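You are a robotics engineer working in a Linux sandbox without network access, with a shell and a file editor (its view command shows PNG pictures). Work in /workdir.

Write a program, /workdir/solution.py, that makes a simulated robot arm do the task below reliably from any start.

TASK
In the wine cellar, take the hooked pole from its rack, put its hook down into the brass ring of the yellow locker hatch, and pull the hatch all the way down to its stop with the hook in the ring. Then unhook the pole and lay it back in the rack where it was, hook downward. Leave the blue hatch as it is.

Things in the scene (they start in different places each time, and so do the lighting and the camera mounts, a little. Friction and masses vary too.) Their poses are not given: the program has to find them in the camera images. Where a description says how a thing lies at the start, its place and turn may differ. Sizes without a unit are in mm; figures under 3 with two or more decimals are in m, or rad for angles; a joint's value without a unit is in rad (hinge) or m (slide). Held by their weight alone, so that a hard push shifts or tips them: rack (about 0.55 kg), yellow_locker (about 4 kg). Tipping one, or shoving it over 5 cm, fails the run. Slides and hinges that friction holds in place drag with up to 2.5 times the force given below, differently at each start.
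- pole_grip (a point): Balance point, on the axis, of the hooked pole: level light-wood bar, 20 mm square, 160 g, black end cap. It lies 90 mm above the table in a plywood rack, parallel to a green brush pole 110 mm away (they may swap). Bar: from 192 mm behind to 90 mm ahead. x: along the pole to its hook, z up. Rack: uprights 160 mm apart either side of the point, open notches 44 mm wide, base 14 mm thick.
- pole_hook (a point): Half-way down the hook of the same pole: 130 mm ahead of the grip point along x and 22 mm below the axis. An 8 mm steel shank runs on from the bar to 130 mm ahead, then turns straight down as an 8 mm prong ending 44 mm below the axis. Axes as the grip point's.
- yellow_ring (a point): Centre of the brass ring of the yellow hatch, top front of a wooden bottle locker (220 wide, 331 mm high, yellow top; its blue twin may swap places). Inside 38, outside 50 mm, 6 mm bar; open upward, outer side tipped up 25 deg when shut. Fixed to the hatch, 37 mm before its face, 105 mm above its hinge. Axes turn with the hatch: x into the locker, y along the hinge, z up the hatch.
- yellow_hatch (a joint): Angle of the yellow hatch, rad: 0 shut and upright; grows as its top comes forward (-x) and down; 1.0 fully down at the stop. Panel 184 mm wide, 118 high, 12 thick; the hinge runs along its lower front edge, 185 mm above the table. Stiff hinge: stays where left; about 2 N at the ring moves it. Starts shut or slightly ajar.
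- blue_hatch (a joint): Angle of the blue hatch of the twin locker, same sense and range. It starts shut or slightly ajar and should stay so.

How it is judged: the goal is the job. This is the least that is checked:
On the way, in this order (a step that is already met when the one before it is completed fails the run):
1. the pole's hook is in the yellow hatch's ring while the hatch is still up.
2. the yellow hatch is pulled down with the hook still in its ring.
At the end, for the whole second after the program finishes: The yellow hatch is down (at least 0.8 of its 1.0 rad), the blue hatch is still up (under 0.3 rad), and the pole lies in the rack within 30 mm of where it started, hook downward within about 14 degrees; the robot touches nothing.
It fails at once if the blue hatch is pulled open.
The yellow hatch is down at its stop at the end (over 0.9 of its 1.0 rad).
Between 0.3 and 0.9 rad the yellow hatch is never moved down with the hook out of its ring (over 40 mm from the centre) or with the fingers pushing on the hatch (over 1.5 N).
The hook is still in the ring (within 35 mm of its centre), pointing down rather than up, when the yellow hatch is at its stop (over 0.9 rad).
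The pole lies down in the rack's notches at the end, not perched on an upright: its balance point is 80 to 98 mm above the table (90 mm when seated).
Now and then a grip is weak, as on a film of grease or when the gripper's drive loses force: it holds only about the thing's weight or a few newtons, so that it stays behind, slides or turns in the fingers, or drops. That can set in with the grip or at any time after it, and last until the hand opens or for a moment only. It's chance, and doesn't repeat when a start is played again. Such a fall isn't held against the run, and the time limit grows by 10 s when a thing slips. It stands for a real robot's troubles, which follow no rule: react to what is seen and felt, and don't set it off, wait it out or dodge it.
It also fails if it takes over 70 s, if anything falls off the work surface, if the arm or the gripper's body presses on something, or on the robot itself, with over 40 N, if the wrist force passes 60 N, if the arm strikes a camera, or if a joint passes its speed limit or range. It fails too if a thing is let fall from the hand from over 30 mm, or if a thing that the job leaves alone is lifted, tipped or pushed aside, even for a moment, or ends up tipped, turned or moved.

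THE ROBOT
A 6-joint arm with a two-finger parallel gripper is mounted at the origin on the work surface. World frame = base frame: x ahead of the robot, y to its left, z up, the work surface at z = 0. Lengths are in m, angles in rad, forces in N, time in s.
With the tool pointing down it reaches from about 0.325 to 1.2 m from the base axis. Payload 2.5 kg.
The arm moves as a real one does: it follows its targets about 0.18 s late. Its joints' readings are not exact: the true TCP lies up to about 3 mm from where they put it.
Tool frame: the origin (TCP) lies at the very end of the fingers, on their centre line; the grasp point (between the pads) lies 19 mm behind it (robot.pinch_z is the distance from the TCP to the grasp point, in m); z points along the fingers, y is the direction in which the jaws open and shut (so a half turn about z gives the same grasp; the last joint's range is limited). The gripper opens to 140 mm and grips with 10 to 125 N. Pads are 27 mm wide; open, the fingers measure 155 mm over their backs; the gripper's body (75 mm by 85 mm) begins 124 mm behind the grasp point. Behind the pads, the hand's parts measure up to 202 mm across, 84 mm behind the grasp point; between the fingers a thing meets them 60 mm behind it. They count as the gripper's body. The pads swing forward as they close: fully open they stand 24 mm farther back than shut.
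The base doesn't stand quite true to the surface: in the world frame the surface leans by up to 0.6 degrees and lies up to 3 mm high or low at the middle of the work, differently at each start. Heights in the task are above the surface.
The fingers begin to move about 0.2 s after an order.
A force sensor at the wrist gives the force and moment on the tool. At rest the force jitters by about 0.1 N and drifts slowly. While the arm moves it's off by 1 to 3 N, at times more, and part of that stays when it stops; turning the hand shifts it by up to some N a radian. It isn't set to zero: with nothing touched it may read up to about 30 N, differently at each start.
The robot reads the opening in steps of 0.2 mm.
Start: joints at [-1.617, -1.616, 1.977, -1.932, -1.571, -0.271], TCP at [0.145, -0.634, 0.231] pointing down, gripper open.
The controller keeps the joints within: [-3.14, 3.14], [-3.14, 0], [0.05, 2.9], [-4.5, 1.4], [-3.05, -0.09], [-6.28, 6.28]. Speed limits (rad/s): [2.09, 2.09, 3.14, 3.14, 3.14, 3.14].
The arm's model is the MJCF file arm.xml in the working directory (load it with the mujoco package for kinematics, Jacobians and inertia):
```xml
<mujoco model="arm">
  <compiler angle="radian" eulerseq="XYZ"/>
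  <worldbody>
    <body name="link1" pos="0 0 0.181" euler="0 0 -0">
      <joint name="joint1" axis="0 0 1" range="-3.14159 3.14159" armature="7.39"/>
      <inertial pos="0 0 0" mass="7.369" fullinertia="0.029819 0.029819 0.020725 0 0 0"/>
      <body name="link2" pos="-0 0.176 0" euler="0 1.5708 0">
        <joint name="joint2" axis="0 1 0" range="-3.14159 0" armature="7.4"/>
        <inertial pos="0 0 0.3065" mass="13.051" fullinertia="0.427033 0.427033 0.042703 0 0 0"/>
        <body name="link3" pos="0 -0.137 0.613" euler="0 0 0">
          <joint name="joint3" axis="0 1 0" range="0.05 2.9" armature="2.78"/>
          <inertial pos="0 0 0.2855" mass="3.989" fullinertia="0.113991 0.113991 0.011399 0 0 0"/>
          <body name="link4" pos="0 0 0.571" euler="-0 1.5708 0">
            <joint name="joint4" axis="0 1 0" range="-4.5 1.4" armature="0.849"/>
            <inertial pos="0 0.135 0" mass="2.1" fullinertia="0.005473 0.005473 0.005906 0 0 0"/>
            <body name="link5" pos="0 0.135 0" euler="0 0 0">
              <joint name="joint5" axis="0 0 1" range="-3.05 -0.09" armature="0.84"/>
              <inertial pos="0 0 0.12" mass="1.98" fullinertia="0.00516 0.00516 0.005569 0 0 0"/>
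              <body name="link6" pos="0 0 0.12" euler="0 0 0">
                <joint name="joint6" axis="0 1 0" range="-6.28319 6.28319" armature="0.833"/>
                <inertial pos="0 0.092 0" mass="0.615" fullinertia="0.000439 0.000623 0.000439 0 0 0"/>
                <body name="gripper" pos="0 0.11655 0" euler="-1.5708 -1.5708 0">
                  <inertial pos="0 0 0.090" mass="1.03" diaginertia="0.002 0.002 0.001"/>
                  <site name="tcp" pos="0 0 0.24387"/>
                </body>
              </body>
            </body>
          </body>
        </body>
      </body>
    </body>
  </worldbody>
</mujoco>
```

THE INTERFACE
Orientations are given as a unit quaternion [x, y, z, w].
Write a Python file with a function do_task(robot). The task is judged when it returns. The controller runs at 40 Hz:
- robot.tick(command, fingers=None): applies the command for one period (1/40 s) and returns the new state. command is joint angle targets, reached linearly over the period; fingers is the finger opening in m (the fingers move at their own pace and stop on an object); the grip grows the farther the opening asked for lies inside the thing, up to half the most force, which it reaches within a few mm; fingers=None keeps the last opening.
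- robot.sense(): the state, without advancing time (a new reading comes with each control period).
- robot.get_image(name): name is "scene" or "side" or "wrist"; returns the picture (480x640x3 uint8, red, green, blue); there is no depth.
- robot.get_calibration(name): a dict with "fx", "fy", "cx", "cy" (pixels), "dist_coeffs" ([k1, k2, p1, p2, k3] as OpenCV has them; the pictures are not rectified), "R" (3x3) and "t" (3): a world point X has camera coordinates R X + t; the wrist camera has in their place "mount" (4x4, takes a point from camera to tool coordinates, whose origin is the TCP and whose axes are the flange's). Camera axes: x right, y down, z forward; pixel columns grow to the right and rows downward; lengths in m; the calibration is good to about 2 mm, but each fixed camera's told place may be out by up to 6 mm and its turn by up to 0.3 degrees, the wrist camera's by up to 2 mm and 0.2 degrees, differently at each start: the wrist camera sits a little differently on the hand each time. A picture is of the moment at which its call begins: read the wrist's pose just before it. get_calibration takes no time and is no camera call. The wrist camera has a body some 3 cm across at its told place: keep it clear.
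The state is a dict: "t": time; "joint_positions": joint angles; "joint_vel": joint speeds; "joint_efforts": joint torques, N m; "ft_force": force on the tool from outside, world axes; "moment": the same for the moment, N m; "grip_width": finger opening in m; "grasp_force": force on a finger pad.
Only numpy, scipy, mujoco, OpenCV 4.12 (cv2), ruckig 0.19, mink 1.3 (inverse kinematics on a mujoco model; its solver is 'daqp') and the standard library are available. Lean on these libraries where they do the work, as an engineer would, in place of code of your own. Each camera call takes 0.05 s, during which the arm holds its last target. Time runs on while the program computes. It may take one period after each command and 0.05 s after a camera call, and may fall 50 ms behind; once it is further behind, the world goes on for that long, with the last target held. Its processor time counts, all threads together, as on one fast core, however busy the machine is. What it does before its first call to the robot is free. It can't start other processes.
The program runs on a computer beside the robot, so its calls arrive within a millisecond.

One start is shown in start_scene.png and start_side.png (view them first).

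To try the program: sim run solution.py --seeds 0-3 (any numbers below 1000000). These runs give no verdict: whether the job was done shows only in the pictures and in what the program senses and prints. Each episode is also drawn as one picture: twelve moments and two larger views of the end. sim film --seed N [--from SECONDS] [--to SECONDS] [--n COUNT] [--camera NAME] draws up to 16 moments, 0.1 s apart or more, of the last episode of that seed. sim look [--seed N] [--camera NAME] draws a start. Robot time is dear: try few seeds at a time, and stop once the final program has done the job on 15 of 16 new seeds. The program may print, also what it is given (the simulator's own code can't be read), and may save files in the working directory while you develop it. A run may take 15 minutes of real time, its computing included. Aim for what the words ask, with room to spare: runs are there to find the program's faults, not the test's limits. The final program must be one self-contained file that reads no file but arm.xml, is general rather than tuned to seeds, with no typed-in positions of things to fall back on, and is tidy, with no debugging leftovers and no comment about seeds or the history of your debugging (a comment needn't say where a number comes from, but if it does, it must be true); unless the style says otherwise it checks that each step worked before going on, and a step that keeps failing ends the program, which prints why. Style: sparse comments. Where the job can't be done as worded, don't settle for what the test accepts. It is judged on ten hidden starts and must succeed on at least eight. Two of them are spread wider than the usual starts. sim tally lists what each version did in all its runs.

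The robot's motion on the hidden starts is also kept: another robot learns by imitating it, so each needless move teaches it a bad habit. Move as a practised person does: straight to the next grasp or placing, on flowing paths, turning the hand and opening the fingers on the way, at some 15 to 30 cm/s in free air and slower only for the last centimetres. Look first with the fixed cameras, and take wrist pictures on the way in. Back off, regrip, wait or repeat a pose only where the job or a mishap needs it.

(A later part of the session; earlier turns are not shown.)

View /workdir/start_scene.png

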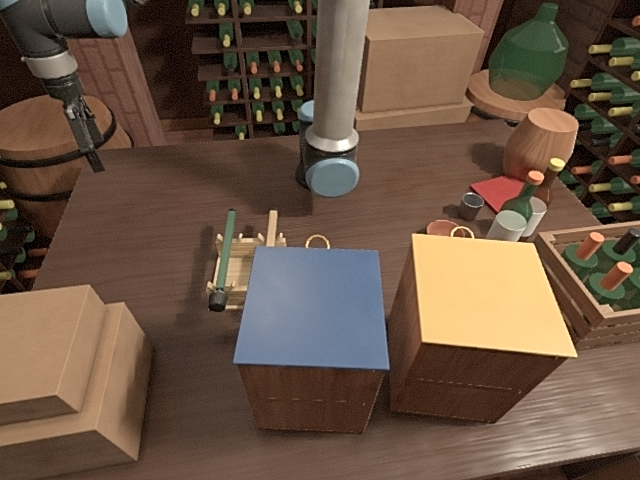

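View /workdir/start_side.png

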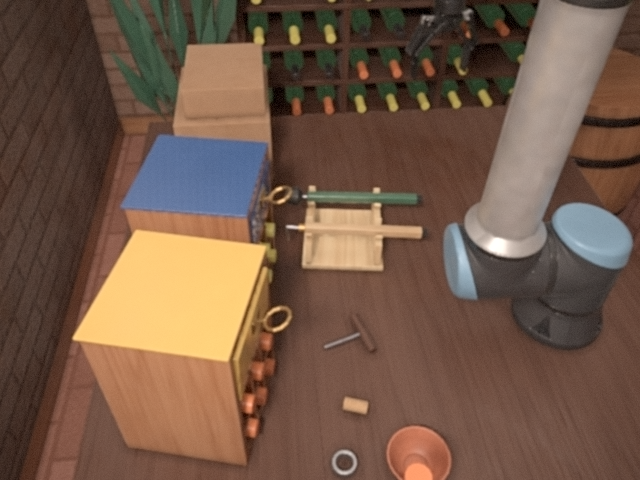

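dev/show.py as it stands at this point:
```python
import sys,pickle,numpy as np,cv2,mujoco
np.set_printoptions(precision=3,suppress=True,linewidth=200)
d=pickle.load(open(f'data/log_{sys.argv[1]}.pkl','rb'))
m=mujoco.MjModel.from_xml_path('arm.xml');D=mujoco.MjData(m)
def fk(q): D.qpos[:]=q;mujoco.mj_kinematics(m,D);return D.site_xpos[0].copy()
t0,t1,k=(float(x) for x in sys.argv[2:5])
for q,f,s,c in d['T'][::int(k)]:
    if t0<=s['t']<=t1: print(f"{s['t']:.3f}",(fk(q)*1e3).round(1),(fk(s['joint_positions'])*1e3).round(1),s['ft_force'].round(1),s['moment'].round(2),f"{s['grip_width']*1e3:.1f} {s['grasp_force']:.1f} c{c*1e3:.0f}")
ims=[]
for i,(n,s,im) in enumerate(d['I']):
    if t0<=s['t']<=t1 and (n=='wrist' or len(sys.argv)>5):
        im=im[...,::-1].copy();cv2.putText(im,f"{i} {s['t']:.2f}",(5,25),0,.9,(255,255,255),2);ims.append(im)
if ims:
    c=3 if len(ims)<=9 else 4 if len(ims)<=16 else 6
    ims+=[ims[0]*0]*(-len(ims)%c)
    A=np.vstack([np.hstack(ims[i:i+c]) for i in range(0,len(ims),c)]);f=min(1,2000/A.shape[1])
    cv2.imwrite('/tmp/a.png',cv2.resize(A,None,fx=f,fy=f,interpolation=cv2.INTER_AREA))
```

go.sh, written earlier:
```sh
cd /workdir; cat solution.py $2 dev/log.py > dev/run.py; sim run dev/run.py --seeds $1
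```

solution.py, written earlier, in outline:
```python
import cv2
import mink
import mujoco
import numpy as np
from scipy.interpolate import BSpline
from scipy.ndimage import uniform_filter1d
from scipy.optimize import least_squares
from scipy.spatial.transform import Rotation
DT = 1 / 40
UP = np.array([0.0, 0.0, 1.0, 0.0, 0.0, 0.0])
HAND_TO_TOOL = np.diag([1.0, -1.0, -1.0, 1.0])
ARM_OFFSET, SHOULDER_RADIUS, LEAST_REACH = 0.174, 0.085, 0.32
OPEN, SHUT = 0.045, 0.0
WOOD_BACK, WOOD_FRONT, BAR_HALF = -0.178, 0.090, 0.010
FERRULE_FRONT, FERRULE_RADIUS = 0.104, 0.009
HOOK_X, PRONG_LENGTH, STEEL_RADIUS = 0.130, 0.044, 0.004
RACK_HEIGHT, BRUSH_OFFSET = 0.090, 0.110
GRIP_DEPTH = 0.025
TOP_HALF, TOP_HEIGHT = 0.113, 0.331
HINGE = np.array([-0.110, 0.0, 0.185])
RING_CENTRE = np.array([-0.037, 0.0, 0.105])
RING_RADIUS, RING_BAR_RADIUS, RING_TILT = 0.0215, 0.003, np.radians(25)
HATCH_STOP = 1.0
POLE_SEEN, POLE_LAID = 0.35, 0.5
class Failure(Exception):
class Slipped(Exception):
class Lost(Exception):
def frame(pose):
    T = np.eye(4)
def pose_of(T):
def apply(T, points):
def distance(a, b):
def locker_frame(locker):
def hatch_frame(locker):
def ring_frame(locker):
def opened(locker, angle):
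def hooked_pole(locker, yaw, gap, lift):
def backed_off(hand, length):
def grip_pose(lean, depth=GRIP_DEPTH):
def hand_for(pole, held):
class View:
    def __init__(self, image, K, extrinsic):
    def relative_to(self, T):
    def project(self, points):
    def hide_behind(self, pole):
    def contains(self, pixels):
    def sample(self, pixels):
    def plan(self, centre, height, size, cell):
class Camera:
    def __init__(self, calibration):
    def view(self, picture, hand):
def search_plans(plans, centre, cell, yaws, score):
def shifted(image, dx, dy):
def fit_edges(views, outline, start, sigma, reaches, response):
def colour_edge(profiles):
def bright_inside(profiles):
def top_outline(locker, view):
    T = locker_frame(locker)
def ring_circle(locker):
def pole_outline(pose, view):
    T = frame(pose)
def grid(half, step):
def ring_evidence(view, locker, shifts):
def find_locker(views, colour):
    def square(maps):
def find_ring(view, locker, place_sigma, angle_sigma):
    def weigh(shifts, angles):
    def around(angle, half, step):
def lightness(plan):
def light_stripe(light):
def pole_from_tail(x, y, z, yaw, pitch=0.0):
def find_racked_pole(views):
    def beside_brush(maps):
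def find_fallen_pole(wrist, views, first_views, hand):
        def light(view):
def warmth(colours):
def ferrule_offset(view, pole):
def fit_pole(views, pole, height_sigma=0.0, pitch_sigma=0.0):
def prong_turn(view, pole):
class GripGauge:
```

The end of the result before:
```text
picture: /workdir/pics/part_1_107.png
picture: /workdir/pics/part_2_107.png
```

```bash
cd /workdir; cp solution.py dev/final1.py; cat dev/go.sh; cat dev/with_prints.py dev/log.py > dev/run.py; sim run dev/run.py --seeds 107 2>&1 | cut -c1-260; h=$(ls -t data/log_* | head -1 | sed 's/.*log_//;s/.pkl//'); python dev/show.py $h 6.3 11 2
```

View /tmp/a.png

```text
cd /workdir; cat solution.py $2 dev/log.py > dev/run.py; sim run dev/run.py --seeds $1
seed 107: ran (16.04 s, 0.34 s of it while the program computed)
  peaks (forces smoothed over 0.04 s; joint_speed as a share of its limit): {'wrist_N': 10.35, 'joint_speed': 0.28}
  printed:
    pole score 2.469405174255371
    refine [-0.0024  0.0024  0.0015 -0.0045  0.      0.    ] 0.9785714285714285
    refine [-0.0002 -0.0001 -0.0002 -0.0013  0.      0.    ] 0.8357142857142857
    held [-0.0006  0.0006  0.0245 -0.      0.0005  0.    ] [-0.0003  0.      0.0245 -0.      0.0005  0.    ] 0.018128 61.902058124542236
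    ring [ 0.702  -0.1639  0.0019 -0.3552  0.21  ] [ 0.0085 -0.0086  0.      0.      0.    ]
    stop 1.0344581834775772 6.015062848205882 0.8060009924996787
    hatch [ 0.6876 -0.1589  0.0019 -0.3552  0.9805] [ 0.6896 -0.1595  0.0019 -0.3552  1.0345]
    laid [ 0.0004  0.0006 -0.      0.0041  0.      0.    ] 0.7214285714285714
    log 4bbb81
seed 107 drawn, picture: /workdir/pics/film_45_107.png
1 run
6.342 [415.4 -53.  343.8] [414.5 -54.6 345.8] [-0.7  3.2  1.2] [-0.05  0.11 -0.16] 18.1 60.9 c0
6.392 [415.7 -53.3 342.6] [414.8 -54.  345.1] [-0.6  3.3  1.2] [-0.05  0.1  -0.17] 18.1 60.9 c0
6.442 [416.2 -54.  340.3] [415.1 -53.6 344.4] [-0.3  3.2  1.3] [-0.06  0.12 -0.17] 18.1 60.9 c1
6.542 [418.1 -56.5 330.8] [415.8 -53.9 341.6] [-0.5  3.6  0.9] [-0.07  0.12 -0.17] 18.1 60.9 c8
6.592 [419.3 -58.  324.3] [416.4 -54.5 339.2] [0.2 3.6 2.1] [-0.06  0.15 -0.17] 18.1 60.9 c0
6.642 [420.2 -59.2 317.5] [417.2 -55.4 335.7] [0.7 4.2 1.8] [-0.09  0.14 -0.17] 18.1 60.9 c0
6.692 [420.8 -60.  310.6] [418.  -56.4 330.9] [-0.1  3.8  1.4] [-0.1   0.13 -0.18] 18.1 60.9 c0
6.792 [421.1 -60.4 296.7] [419.6 -58.4 319.3] [0.9 3.9 1. ] [-0.12  0.12 -0.18] 18.1 60.9 c8
6.842 [421.  -60.4 290.4] [420.1 -59.1 313.2] [0.1 3.2 2.3] [-0.14  0.12 -0.17] 18.1 60.9 c1
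6.892 [420.9 -60.3 285.3] [420.5 -59.6 306.9] [0.7 2.9 1.4] [-0.12  0.12 -0.16] 18.1 60.9 c0
6.942 [420.4 -60.1 281.7] [420.7 -59.8 300.6] [0.4 2.4 0.4] [-0.12  0.1  -0.16] 18.1 60.9 c0
7.042 [417.2 -58.9 277.2] [420.3 -59.9 289.8] [-0.2  3.6  0.4] [-0.1   0.09 -0.17] 18.1 60.9 c8
7.092 [414.6 -58.  276.2] [419.6 -59.7 285.9] [0.5 3.5 0.6] [-0.13  0.06 -0.17] 18.1 60.9 c0
7.142 [411.9 -57.  275.3] [418.4 -59.3 282.7] [0.5 3.5 0.6] [-0.13  0.06 -0.19] 18.1 60.9 c0
7.192 [409.4 -56.1 274. ] [416.7 -58.7 280.2] [0.2 3.6 0.7] [-0.12  0.1  -0.19] 18.1 60.9 c0
7.292 [405.4 -54.6 269.9] [412.6 -57.2 276.4] [0.4 3.8 3.6] [-0.21 -0.28 -0.16] 18.1 61.2 c12
7.342 [403.7 -53.9 267.6] [410.8 -56.6 274.9] [-0.6  3.6  5.5] [-0.08 -0.17 -0.13] 18.1 61.3 c0
7.392 [401.9 -53.3 265.2] [408.9 -55.9 273.1] [-1.3  3.8  6.1] [-0.12 -0.08 -0.15] 18.1 61.4 c0
7.442 [400.2 -52.6 262.8] [407.  -55.2 271.1] [-0.8  3.5  5.2] [-0.12 -0.05 -0.15] 18.1 61.4 c1
7.542 [396.9 -51.4 258. ] [403.2 -53.8 266.5] [-0.5  3.2  4.3] [-0.09  0.02 -0.14] 18.1 61.3 c4
7.592 [395.3 -50.8 255.5] [401.4 -53.1 264.2] [-0.6  3.2  4. ] [-0.1  -0.01 -0.14] 18.1 61.3 c0
7.642 [393.8 -50.2 253. ] [399.7 -52.5 261.9] [-0.6  4.   3.6] [-0.11  0.02 -0.17] 18.1 61.2 c0
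7.692 [392.2 -49.7 250.5] [398.1 -51.9 259.4] [-0.3  4.3  3.5] [-0.11  0.04 -0.16] 18.1 61.2 c0
7.792 [389.1 -48.5 245.4] [394.7 -50.6 254.3] [-0.6  3.6  2.9] [-0.1   0.07 -0.18] 18.1 61.2 c8
7.842 [387.3 -47.7 242.8] [393.2 -50.  251.9] [0.  3.1 3.5] [-0.12  0.05 -0.16] 18.1 61.2 c1
7.892 [385.4 -46.8 240.1] [391.6 -49.4 249.4] [0.4 3.5 3.4] [-0.14  0.07 -0.17] 18.1 61.1 c1
7.942 [383.5 -45.9 237.5] [389.9 -48.7 246.8] [-0.   3.3  3.1] [-0.14  0.06 -0.16] 18.1 61.1 c0
8.042 [380.1 -44.4 232. ] [386.3 -47.2 241.5] [-0.7  2.7  2.4] [-0.18  0.1  -0.18] 18.1 61.0 c12
8.092 [378.4 -43.7 229.2] [384.6 -46.4 238.9] [-0.3  3.   2.4] [-0.23  0.03 -0.19] 18.1 61.0 c0
8.142 [376.9 -43.1 226.4] [382.8 -45.7 236.2] [0.3 2.8 2.5] [-0.23  0.02 -0.19] 18.1 61.0 c0
8.192 [374.5 -42.2 222.1] [381.1 -44.9 233.5] [-0.   2.4  2.3] [-0.2  -0.   -0.17] 18.1 61.0 c0
8.292 [372.  -41.3 217.9] [377.8 -43.5 227.8] [-0.   3.4  2.2] [-0.17 -0.04 -0.18] 18.1 61.0 c1
8.342 [370.3 -40.7 215.1] [376.2 -42.9 225.1] [-0.2  3.2  1.7] [-0.18 -0.05 -0.17] 18.1 61.0 c0
8.392 [368.7 -40.2 212.3] [374.6 -42.3 222.3] [0.2 2.7 2. ] [-0.16 -0.02 -0.17] 18.1 61.0 c0
8.442 [366.5 -39.6 208. ] [372.9 -41.7 219.5] [0.7 2.8 2.6] [-0.17 -0.02 -0.16] 18.1 61.0 c0
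8.542 [364.5 -39.  203.7] [369.7 -40.6 213.7] [0.6 3.1 1.6] [-0.15 -0.02 -0.19] 18.1 61.0 c0
8.592 [363.3 -38.7 200.8] [368.2 -40.1 211. ] [-0.2  3.5  1.6] [-0.16 -0.02 -0.17] 18.1 61.0 c1
8.642 [362.2 -38.4 197.9] [366.8 -39.7 208.1] [0.4 3.4 1.7] [-0.15 -0.01 -0.18] 18.1 61.0 c0
8.692 [360.7 -38.  193.5] [365.5 -39.3 205.3] [0.1 3.  2.7] [-0.15  0.   -0.17] 18.1 61.0 c0
8.792 [359.5 -37.7 190.2] [363.  -38.6 199.4] [0.5 3.1 2.1] [-0.15  0.04 -0.17] 18.1 60.9 c0
8.842 [359.1 -37.6 189. ] [362.  -38.4 196.7] [-0.2  3.3  1.9] [-0.15  0.03 -0.17] 18.1 60.9 c1
8.892 [358.8 -37.4 188.2] [361.1 -38.1 194.3] [0.2 3.2 1.5] [-0.14  0.02 -0.17] 18.1 60.9 c1
8.942 [358.3 -37.2 187.1] [360.3 -37.9 192.4] [0.2 3.3 1.5] [-0.15  0.05 -0.18] 18.1 60.9 c0
9.042 [357.9 -37.1 186. ] [359.2 -37.5 189.5] [0.3 3.3 1.6] [-0.14  0.05 -0.18] 18.1 60.9 c1
9.092 [357.8 -37.1 185.2] [358.8 -37.4 188.4] [0.1 3.3 1.7] [-0.16  0.05 -0.17] 18.1 60.9 c0
9.142 [357.7 -37.  184.5] [358.4 -37.3 187.4] [0.2 3.5 1.4] [-0.14  0.05 -0.19] 18.1 60.9 c0
9.192 [357.6 -37.  183.4] [358.2 -37.2 186.5] [-0.   3.6  1.5] [-0.14  0.04 -0.19] 18.1 60.9 c0
9.292 [357.5 -37.  182.2] [357.8 -37.1 184.9] [-0.   3.4  1.4] [-0.15  0.04 -0.18] 18.1 60.9 c0
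9.342 [357.4 -36.9 181.5] [357.7 -37.  184.1] [0.2 3.5 1.6] [-0.14  0.05 -0.2 ] 18.1 60.9 c0
9.392 [357.3 -36.9 180.8] [357.6 -37.  183.4] [-0.2  3.5  1.6] [-0.14  0.05 -0.18] 18.1 60.9 c0
9.442 [357.3 -36.9 179.6] [357.5 -37.  182.6] [0.1 3.4 1.7] [-0.14  0.08 -0.17] 18.1 60.9 c0
9.542 [357.2 -36.8 178.5] [357.3 -36.9 181.1] [-0.1  3.3  1.6] [-0.12  0.11 -0.18] 18.1 60.9 c0
9.592 [357.1 -36.8 177.8] [357.3 -36.9 180.4] [-0.2  3.2  3.4] [-0.12  0.01 -0.16] 18.1 61.1 c0
9.642 [357.1 -36.8 177. ] [357.4 -36.9 179.8] [-0.9  3.5  5.6] [-0.12 -0.03 -0.15] 18.1 61.3 c0
9.692 [357.  -36.8 175.9] [357.4 -37.  179.2] [-1.   3.7  7.5] [-0.13 -0.14 -0.15] 18.1 61.5 c0
9.792 [357.5 -37.  179.5] [357.6 -37.1 178.2] [-0.9  3.8  9.2] [-0.28 -0.51 -0.15] 18.1 61.8 c0
9.842 [357.6 -37.  180.6] [357.6 -37.1 178.4] [-1.6  4.1  8.9] [-0.16 -0.22 -0.15] 18.1 61.8 c1
9.892 [357.9 -37.1 183.2] [357.6 -37.1 178.9] [-1.6  3.9  6.6] [-0.14 -0.08 -0.16] 18.1 61.6 c0
9.942 [358.3 -37.3 187.4] [357.7 -37.1 179.9] [-0.3  3.3  3.2] [-0.21 -0.13 -0.18] 18.1 61.3 c0
9.992 [358.7 -37.4 192.9] [357.6 -37.  181.4] [ 0.1  3.6 -0.1] [-0.08  0.14 -0.17] 18.1 60.9 c1
10.042 [359.1 -37.6 198.8] [357.7 -37.  184. ] [0.4 3.4 0.4] [-0.1   0.15 -0.16] 18.1 60.9 c0
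10.092 [359.3 -37.6 204.8] [358.  -37.1 187.6] [0.  3.4 0.2] [-0.1   0.14 -0.17] 18.1 60.9 c0
10.142 [359.4 -37.7 210.8] [358.4 -37.3 192.1] [0.3 3.  0.1] [-0.1   0.12 -0.17] 18.1 60.9 c1
10.192 [359.5 -37.7 216.8] [358.7 -37.4 197.1] [0.7 3.3 0.4] [-0.1   0.11 -0.17] 18.1 60.9 c0
10.242 [359.5 -37.7 226.3] [359.  -37.5 202.5] [0.3 2.7 0.8] [-0.11  0.1  -0.17] 18.1 60.9 c1
10.342 [359.5 -37.7 238. ] [359.3 -37.7 214.1] [0.1 3.6 0.6] [-0.12  0.11 -0.18] 18.1 60.9 c0
10.392 [359.4 -37.7 246. ] [359.4 -37.7 220.3] [0.2 3.3 0.6] [-0.09  0.12 -0.17] 18.1 60.9 c0
10.442 [359.1 -38.2 253.1] [359.4 -37.7 227.2] [-0.6  3.1  0.5] [-0.09  0.09 -0.17] 18.1 60.9 c0
10.492 [358.  -39.8 259.8] [359.4 -37.9 234.4] [0.4 3.7 0.9] [-0.07  0.1  -0.18] 18.1 60.9 c0
10.542 [355.7 -43.2 267.1] [359.2 -38.3 241.6] [0.1 3.6 1.1] [-0.02  0.06 -0.16] 18.1 60.9 c0
10.642 [347.4 -55.4 283.2] [357.  -41.8 256.3] [0.3 3.3 1.5] [-0.03  0.03 -0.16] 18.1 60.9 c16
10.692 [342.  -63.4 291.3] [355.  -44.9 263.5] [0.5 4.1 0.9] [ 0.08  0.03 -0.16] 18.1 60.9 c0
10.742 [336.6 -71.5 298.5] [351.9 -49.6 271.1] [0.5 4.1 1.5] [ 0.04  0.05 -0.18] 18.1 60.9 c0
10.792 [330.2 -83.1 306.5] [348.1 -55.5 278.8] [0.3 4.6 1.5] [ 0.04  0.03 -0.18] 18.1 60.9 c0
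10.892 [326.3 -95.3 311.4] [339.8 -69.4 293. ] [0.2 3.5 2.4] [-0.01  0.15 -0.16] 18.1 60.9 c0
10.942 [ 325.1 -104.4  313. ] [336.1 -76.5 298.6] [0.2 3.9 2.5] [-0.04  0.18 -0.17] 18.1 60.9 c0
10.992 [ 324.9 -114.3  313.3] [332.9 -84.2 303.2] [0.1 4.5 2.3] [-0.04  0.22 -0.17] 18.1 60.9 c0
```

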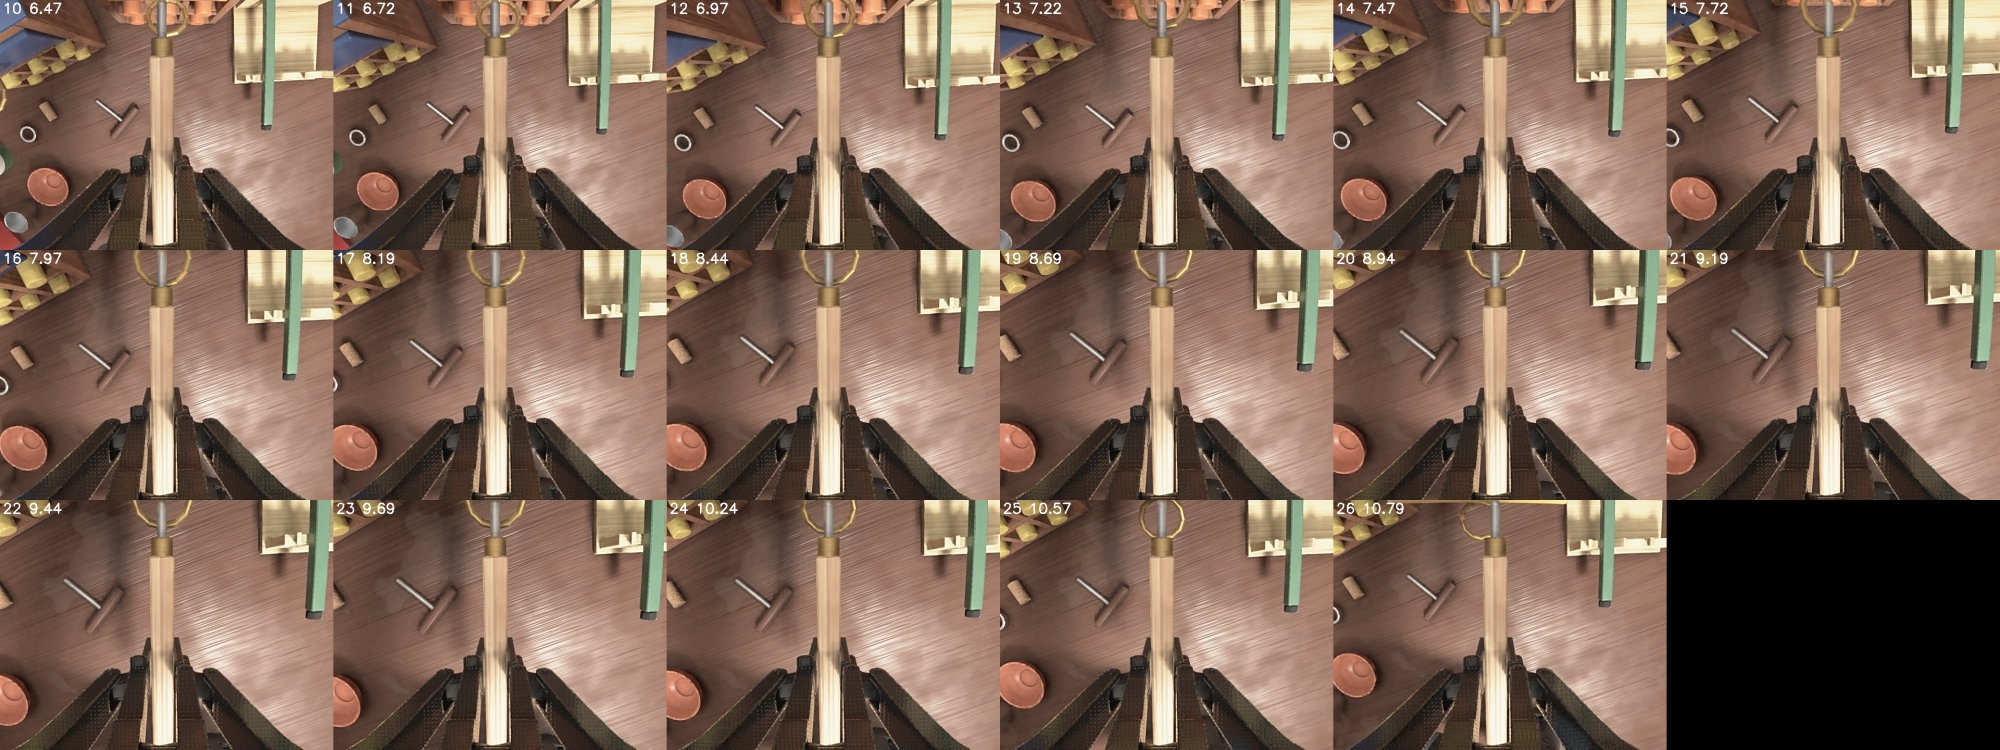

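View /workdir/pics/part_1_107.png

View /workdir/pics/part_2_107.png

```bash
cd /workdir; cat > /tmp/r.py <<'E'
import sys,pickle,numpy as np,mujoco,mink,cv2
sys.path.insert(0,'/workdir'); import solution as S
np.set_printoptions(precision=4,suppress=True,linewidth=200)
m=mujoco.MjModel.from_xml_path('arm.xml'); C=mink.Configuration(m)
def hand(s):
    C.update(np.array(s['joint_positions'])); return S.pose_of(C.get_transform_frame_to_world('tcp','site').as_matrix()@S.HAND_TO_TOOL)
d=pickle.load(open(f'data/log_4bbb81.pkl','rb')); cams={n:S.Camera(c) for n,c in d['cal'].items()}
V=[(n,s,cams[n].view(im,hand(s))) for n,s,im in d['I']]
vs=[V[0][2],V[1][2]]
L=S.find_locker(vs,'yellow'); print(L)
T=[]
for v in vs:
    top,on=S.fit_edges([v],S.top_outline,L[:4],[.01,.01,.004,.05],(9,5,3,2),S.colour_edge); print(top,on.mean())
    sh=S.grid(.003,.0015)
    print([round(float(S.ring_evidence(v,np.r_[top,a],sh).max()),2) for a in np.arange(0,.32,.02)])
    c=v.project(S.ring_circle(L)[0]).mean(0).astype(int)
    im=cv2.resize(v.image[c[1]-50:c[1]+50,c[0]-50:c[0]+50,::-1].astype(np.uint8),None,fx=7,fy=7,interpolation=cv2.INTER_CUBIC)
    for a,col in((0.0,(0,255,0)),(.21,(0,0,255))):
        for p in v.project(S.ring_circle(np.r_[top,a])[0]): cv2.circle(im,tuple(((p-c+50+.5)*7).astype(int)),2,col,-1)
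    T.append(im)
cv2.imwrite('/tmp/b.png',np.hstack(T))
E
python /tmp/r.py
```

View /tmp/b.png

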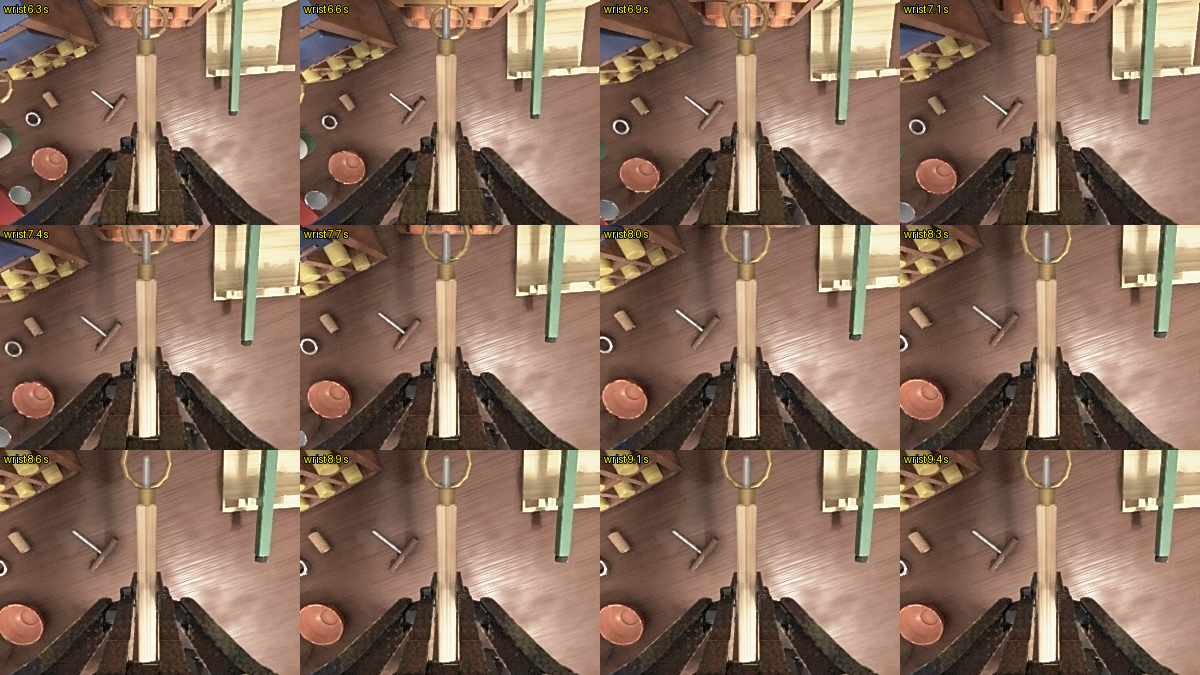

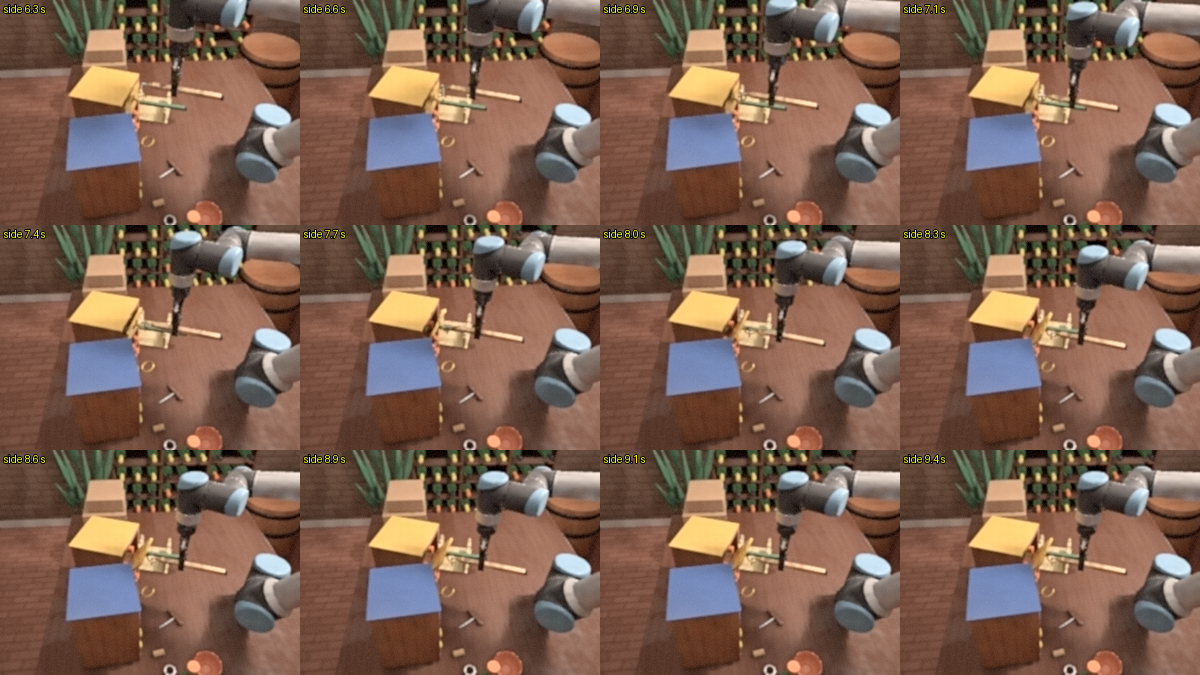

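```text
[ 0.6934 -0.1553  0.0026 -0.3552  0.21  ]
[ 0.6957 -0.1642 -0.0024 -0.3577] 1.0
[0.25, 0.32, 0.42, 0.45, 0.48, 0.48, 0.49, 0.52, 0.54, 0.56, 0.56, 0.58, 0.58, 0.59, 0.61, 0.61]
[ 0.6911 -0.1452  0.0087 -0.3526] 0.984375
[0.3, 0.42, 0.46, 0.45, 0.45, 0.41, 0.29, 0.3, 0.3, 0.32, 0.33, 0.35, 0.35, 0.36, 0.31, 0.29]
```

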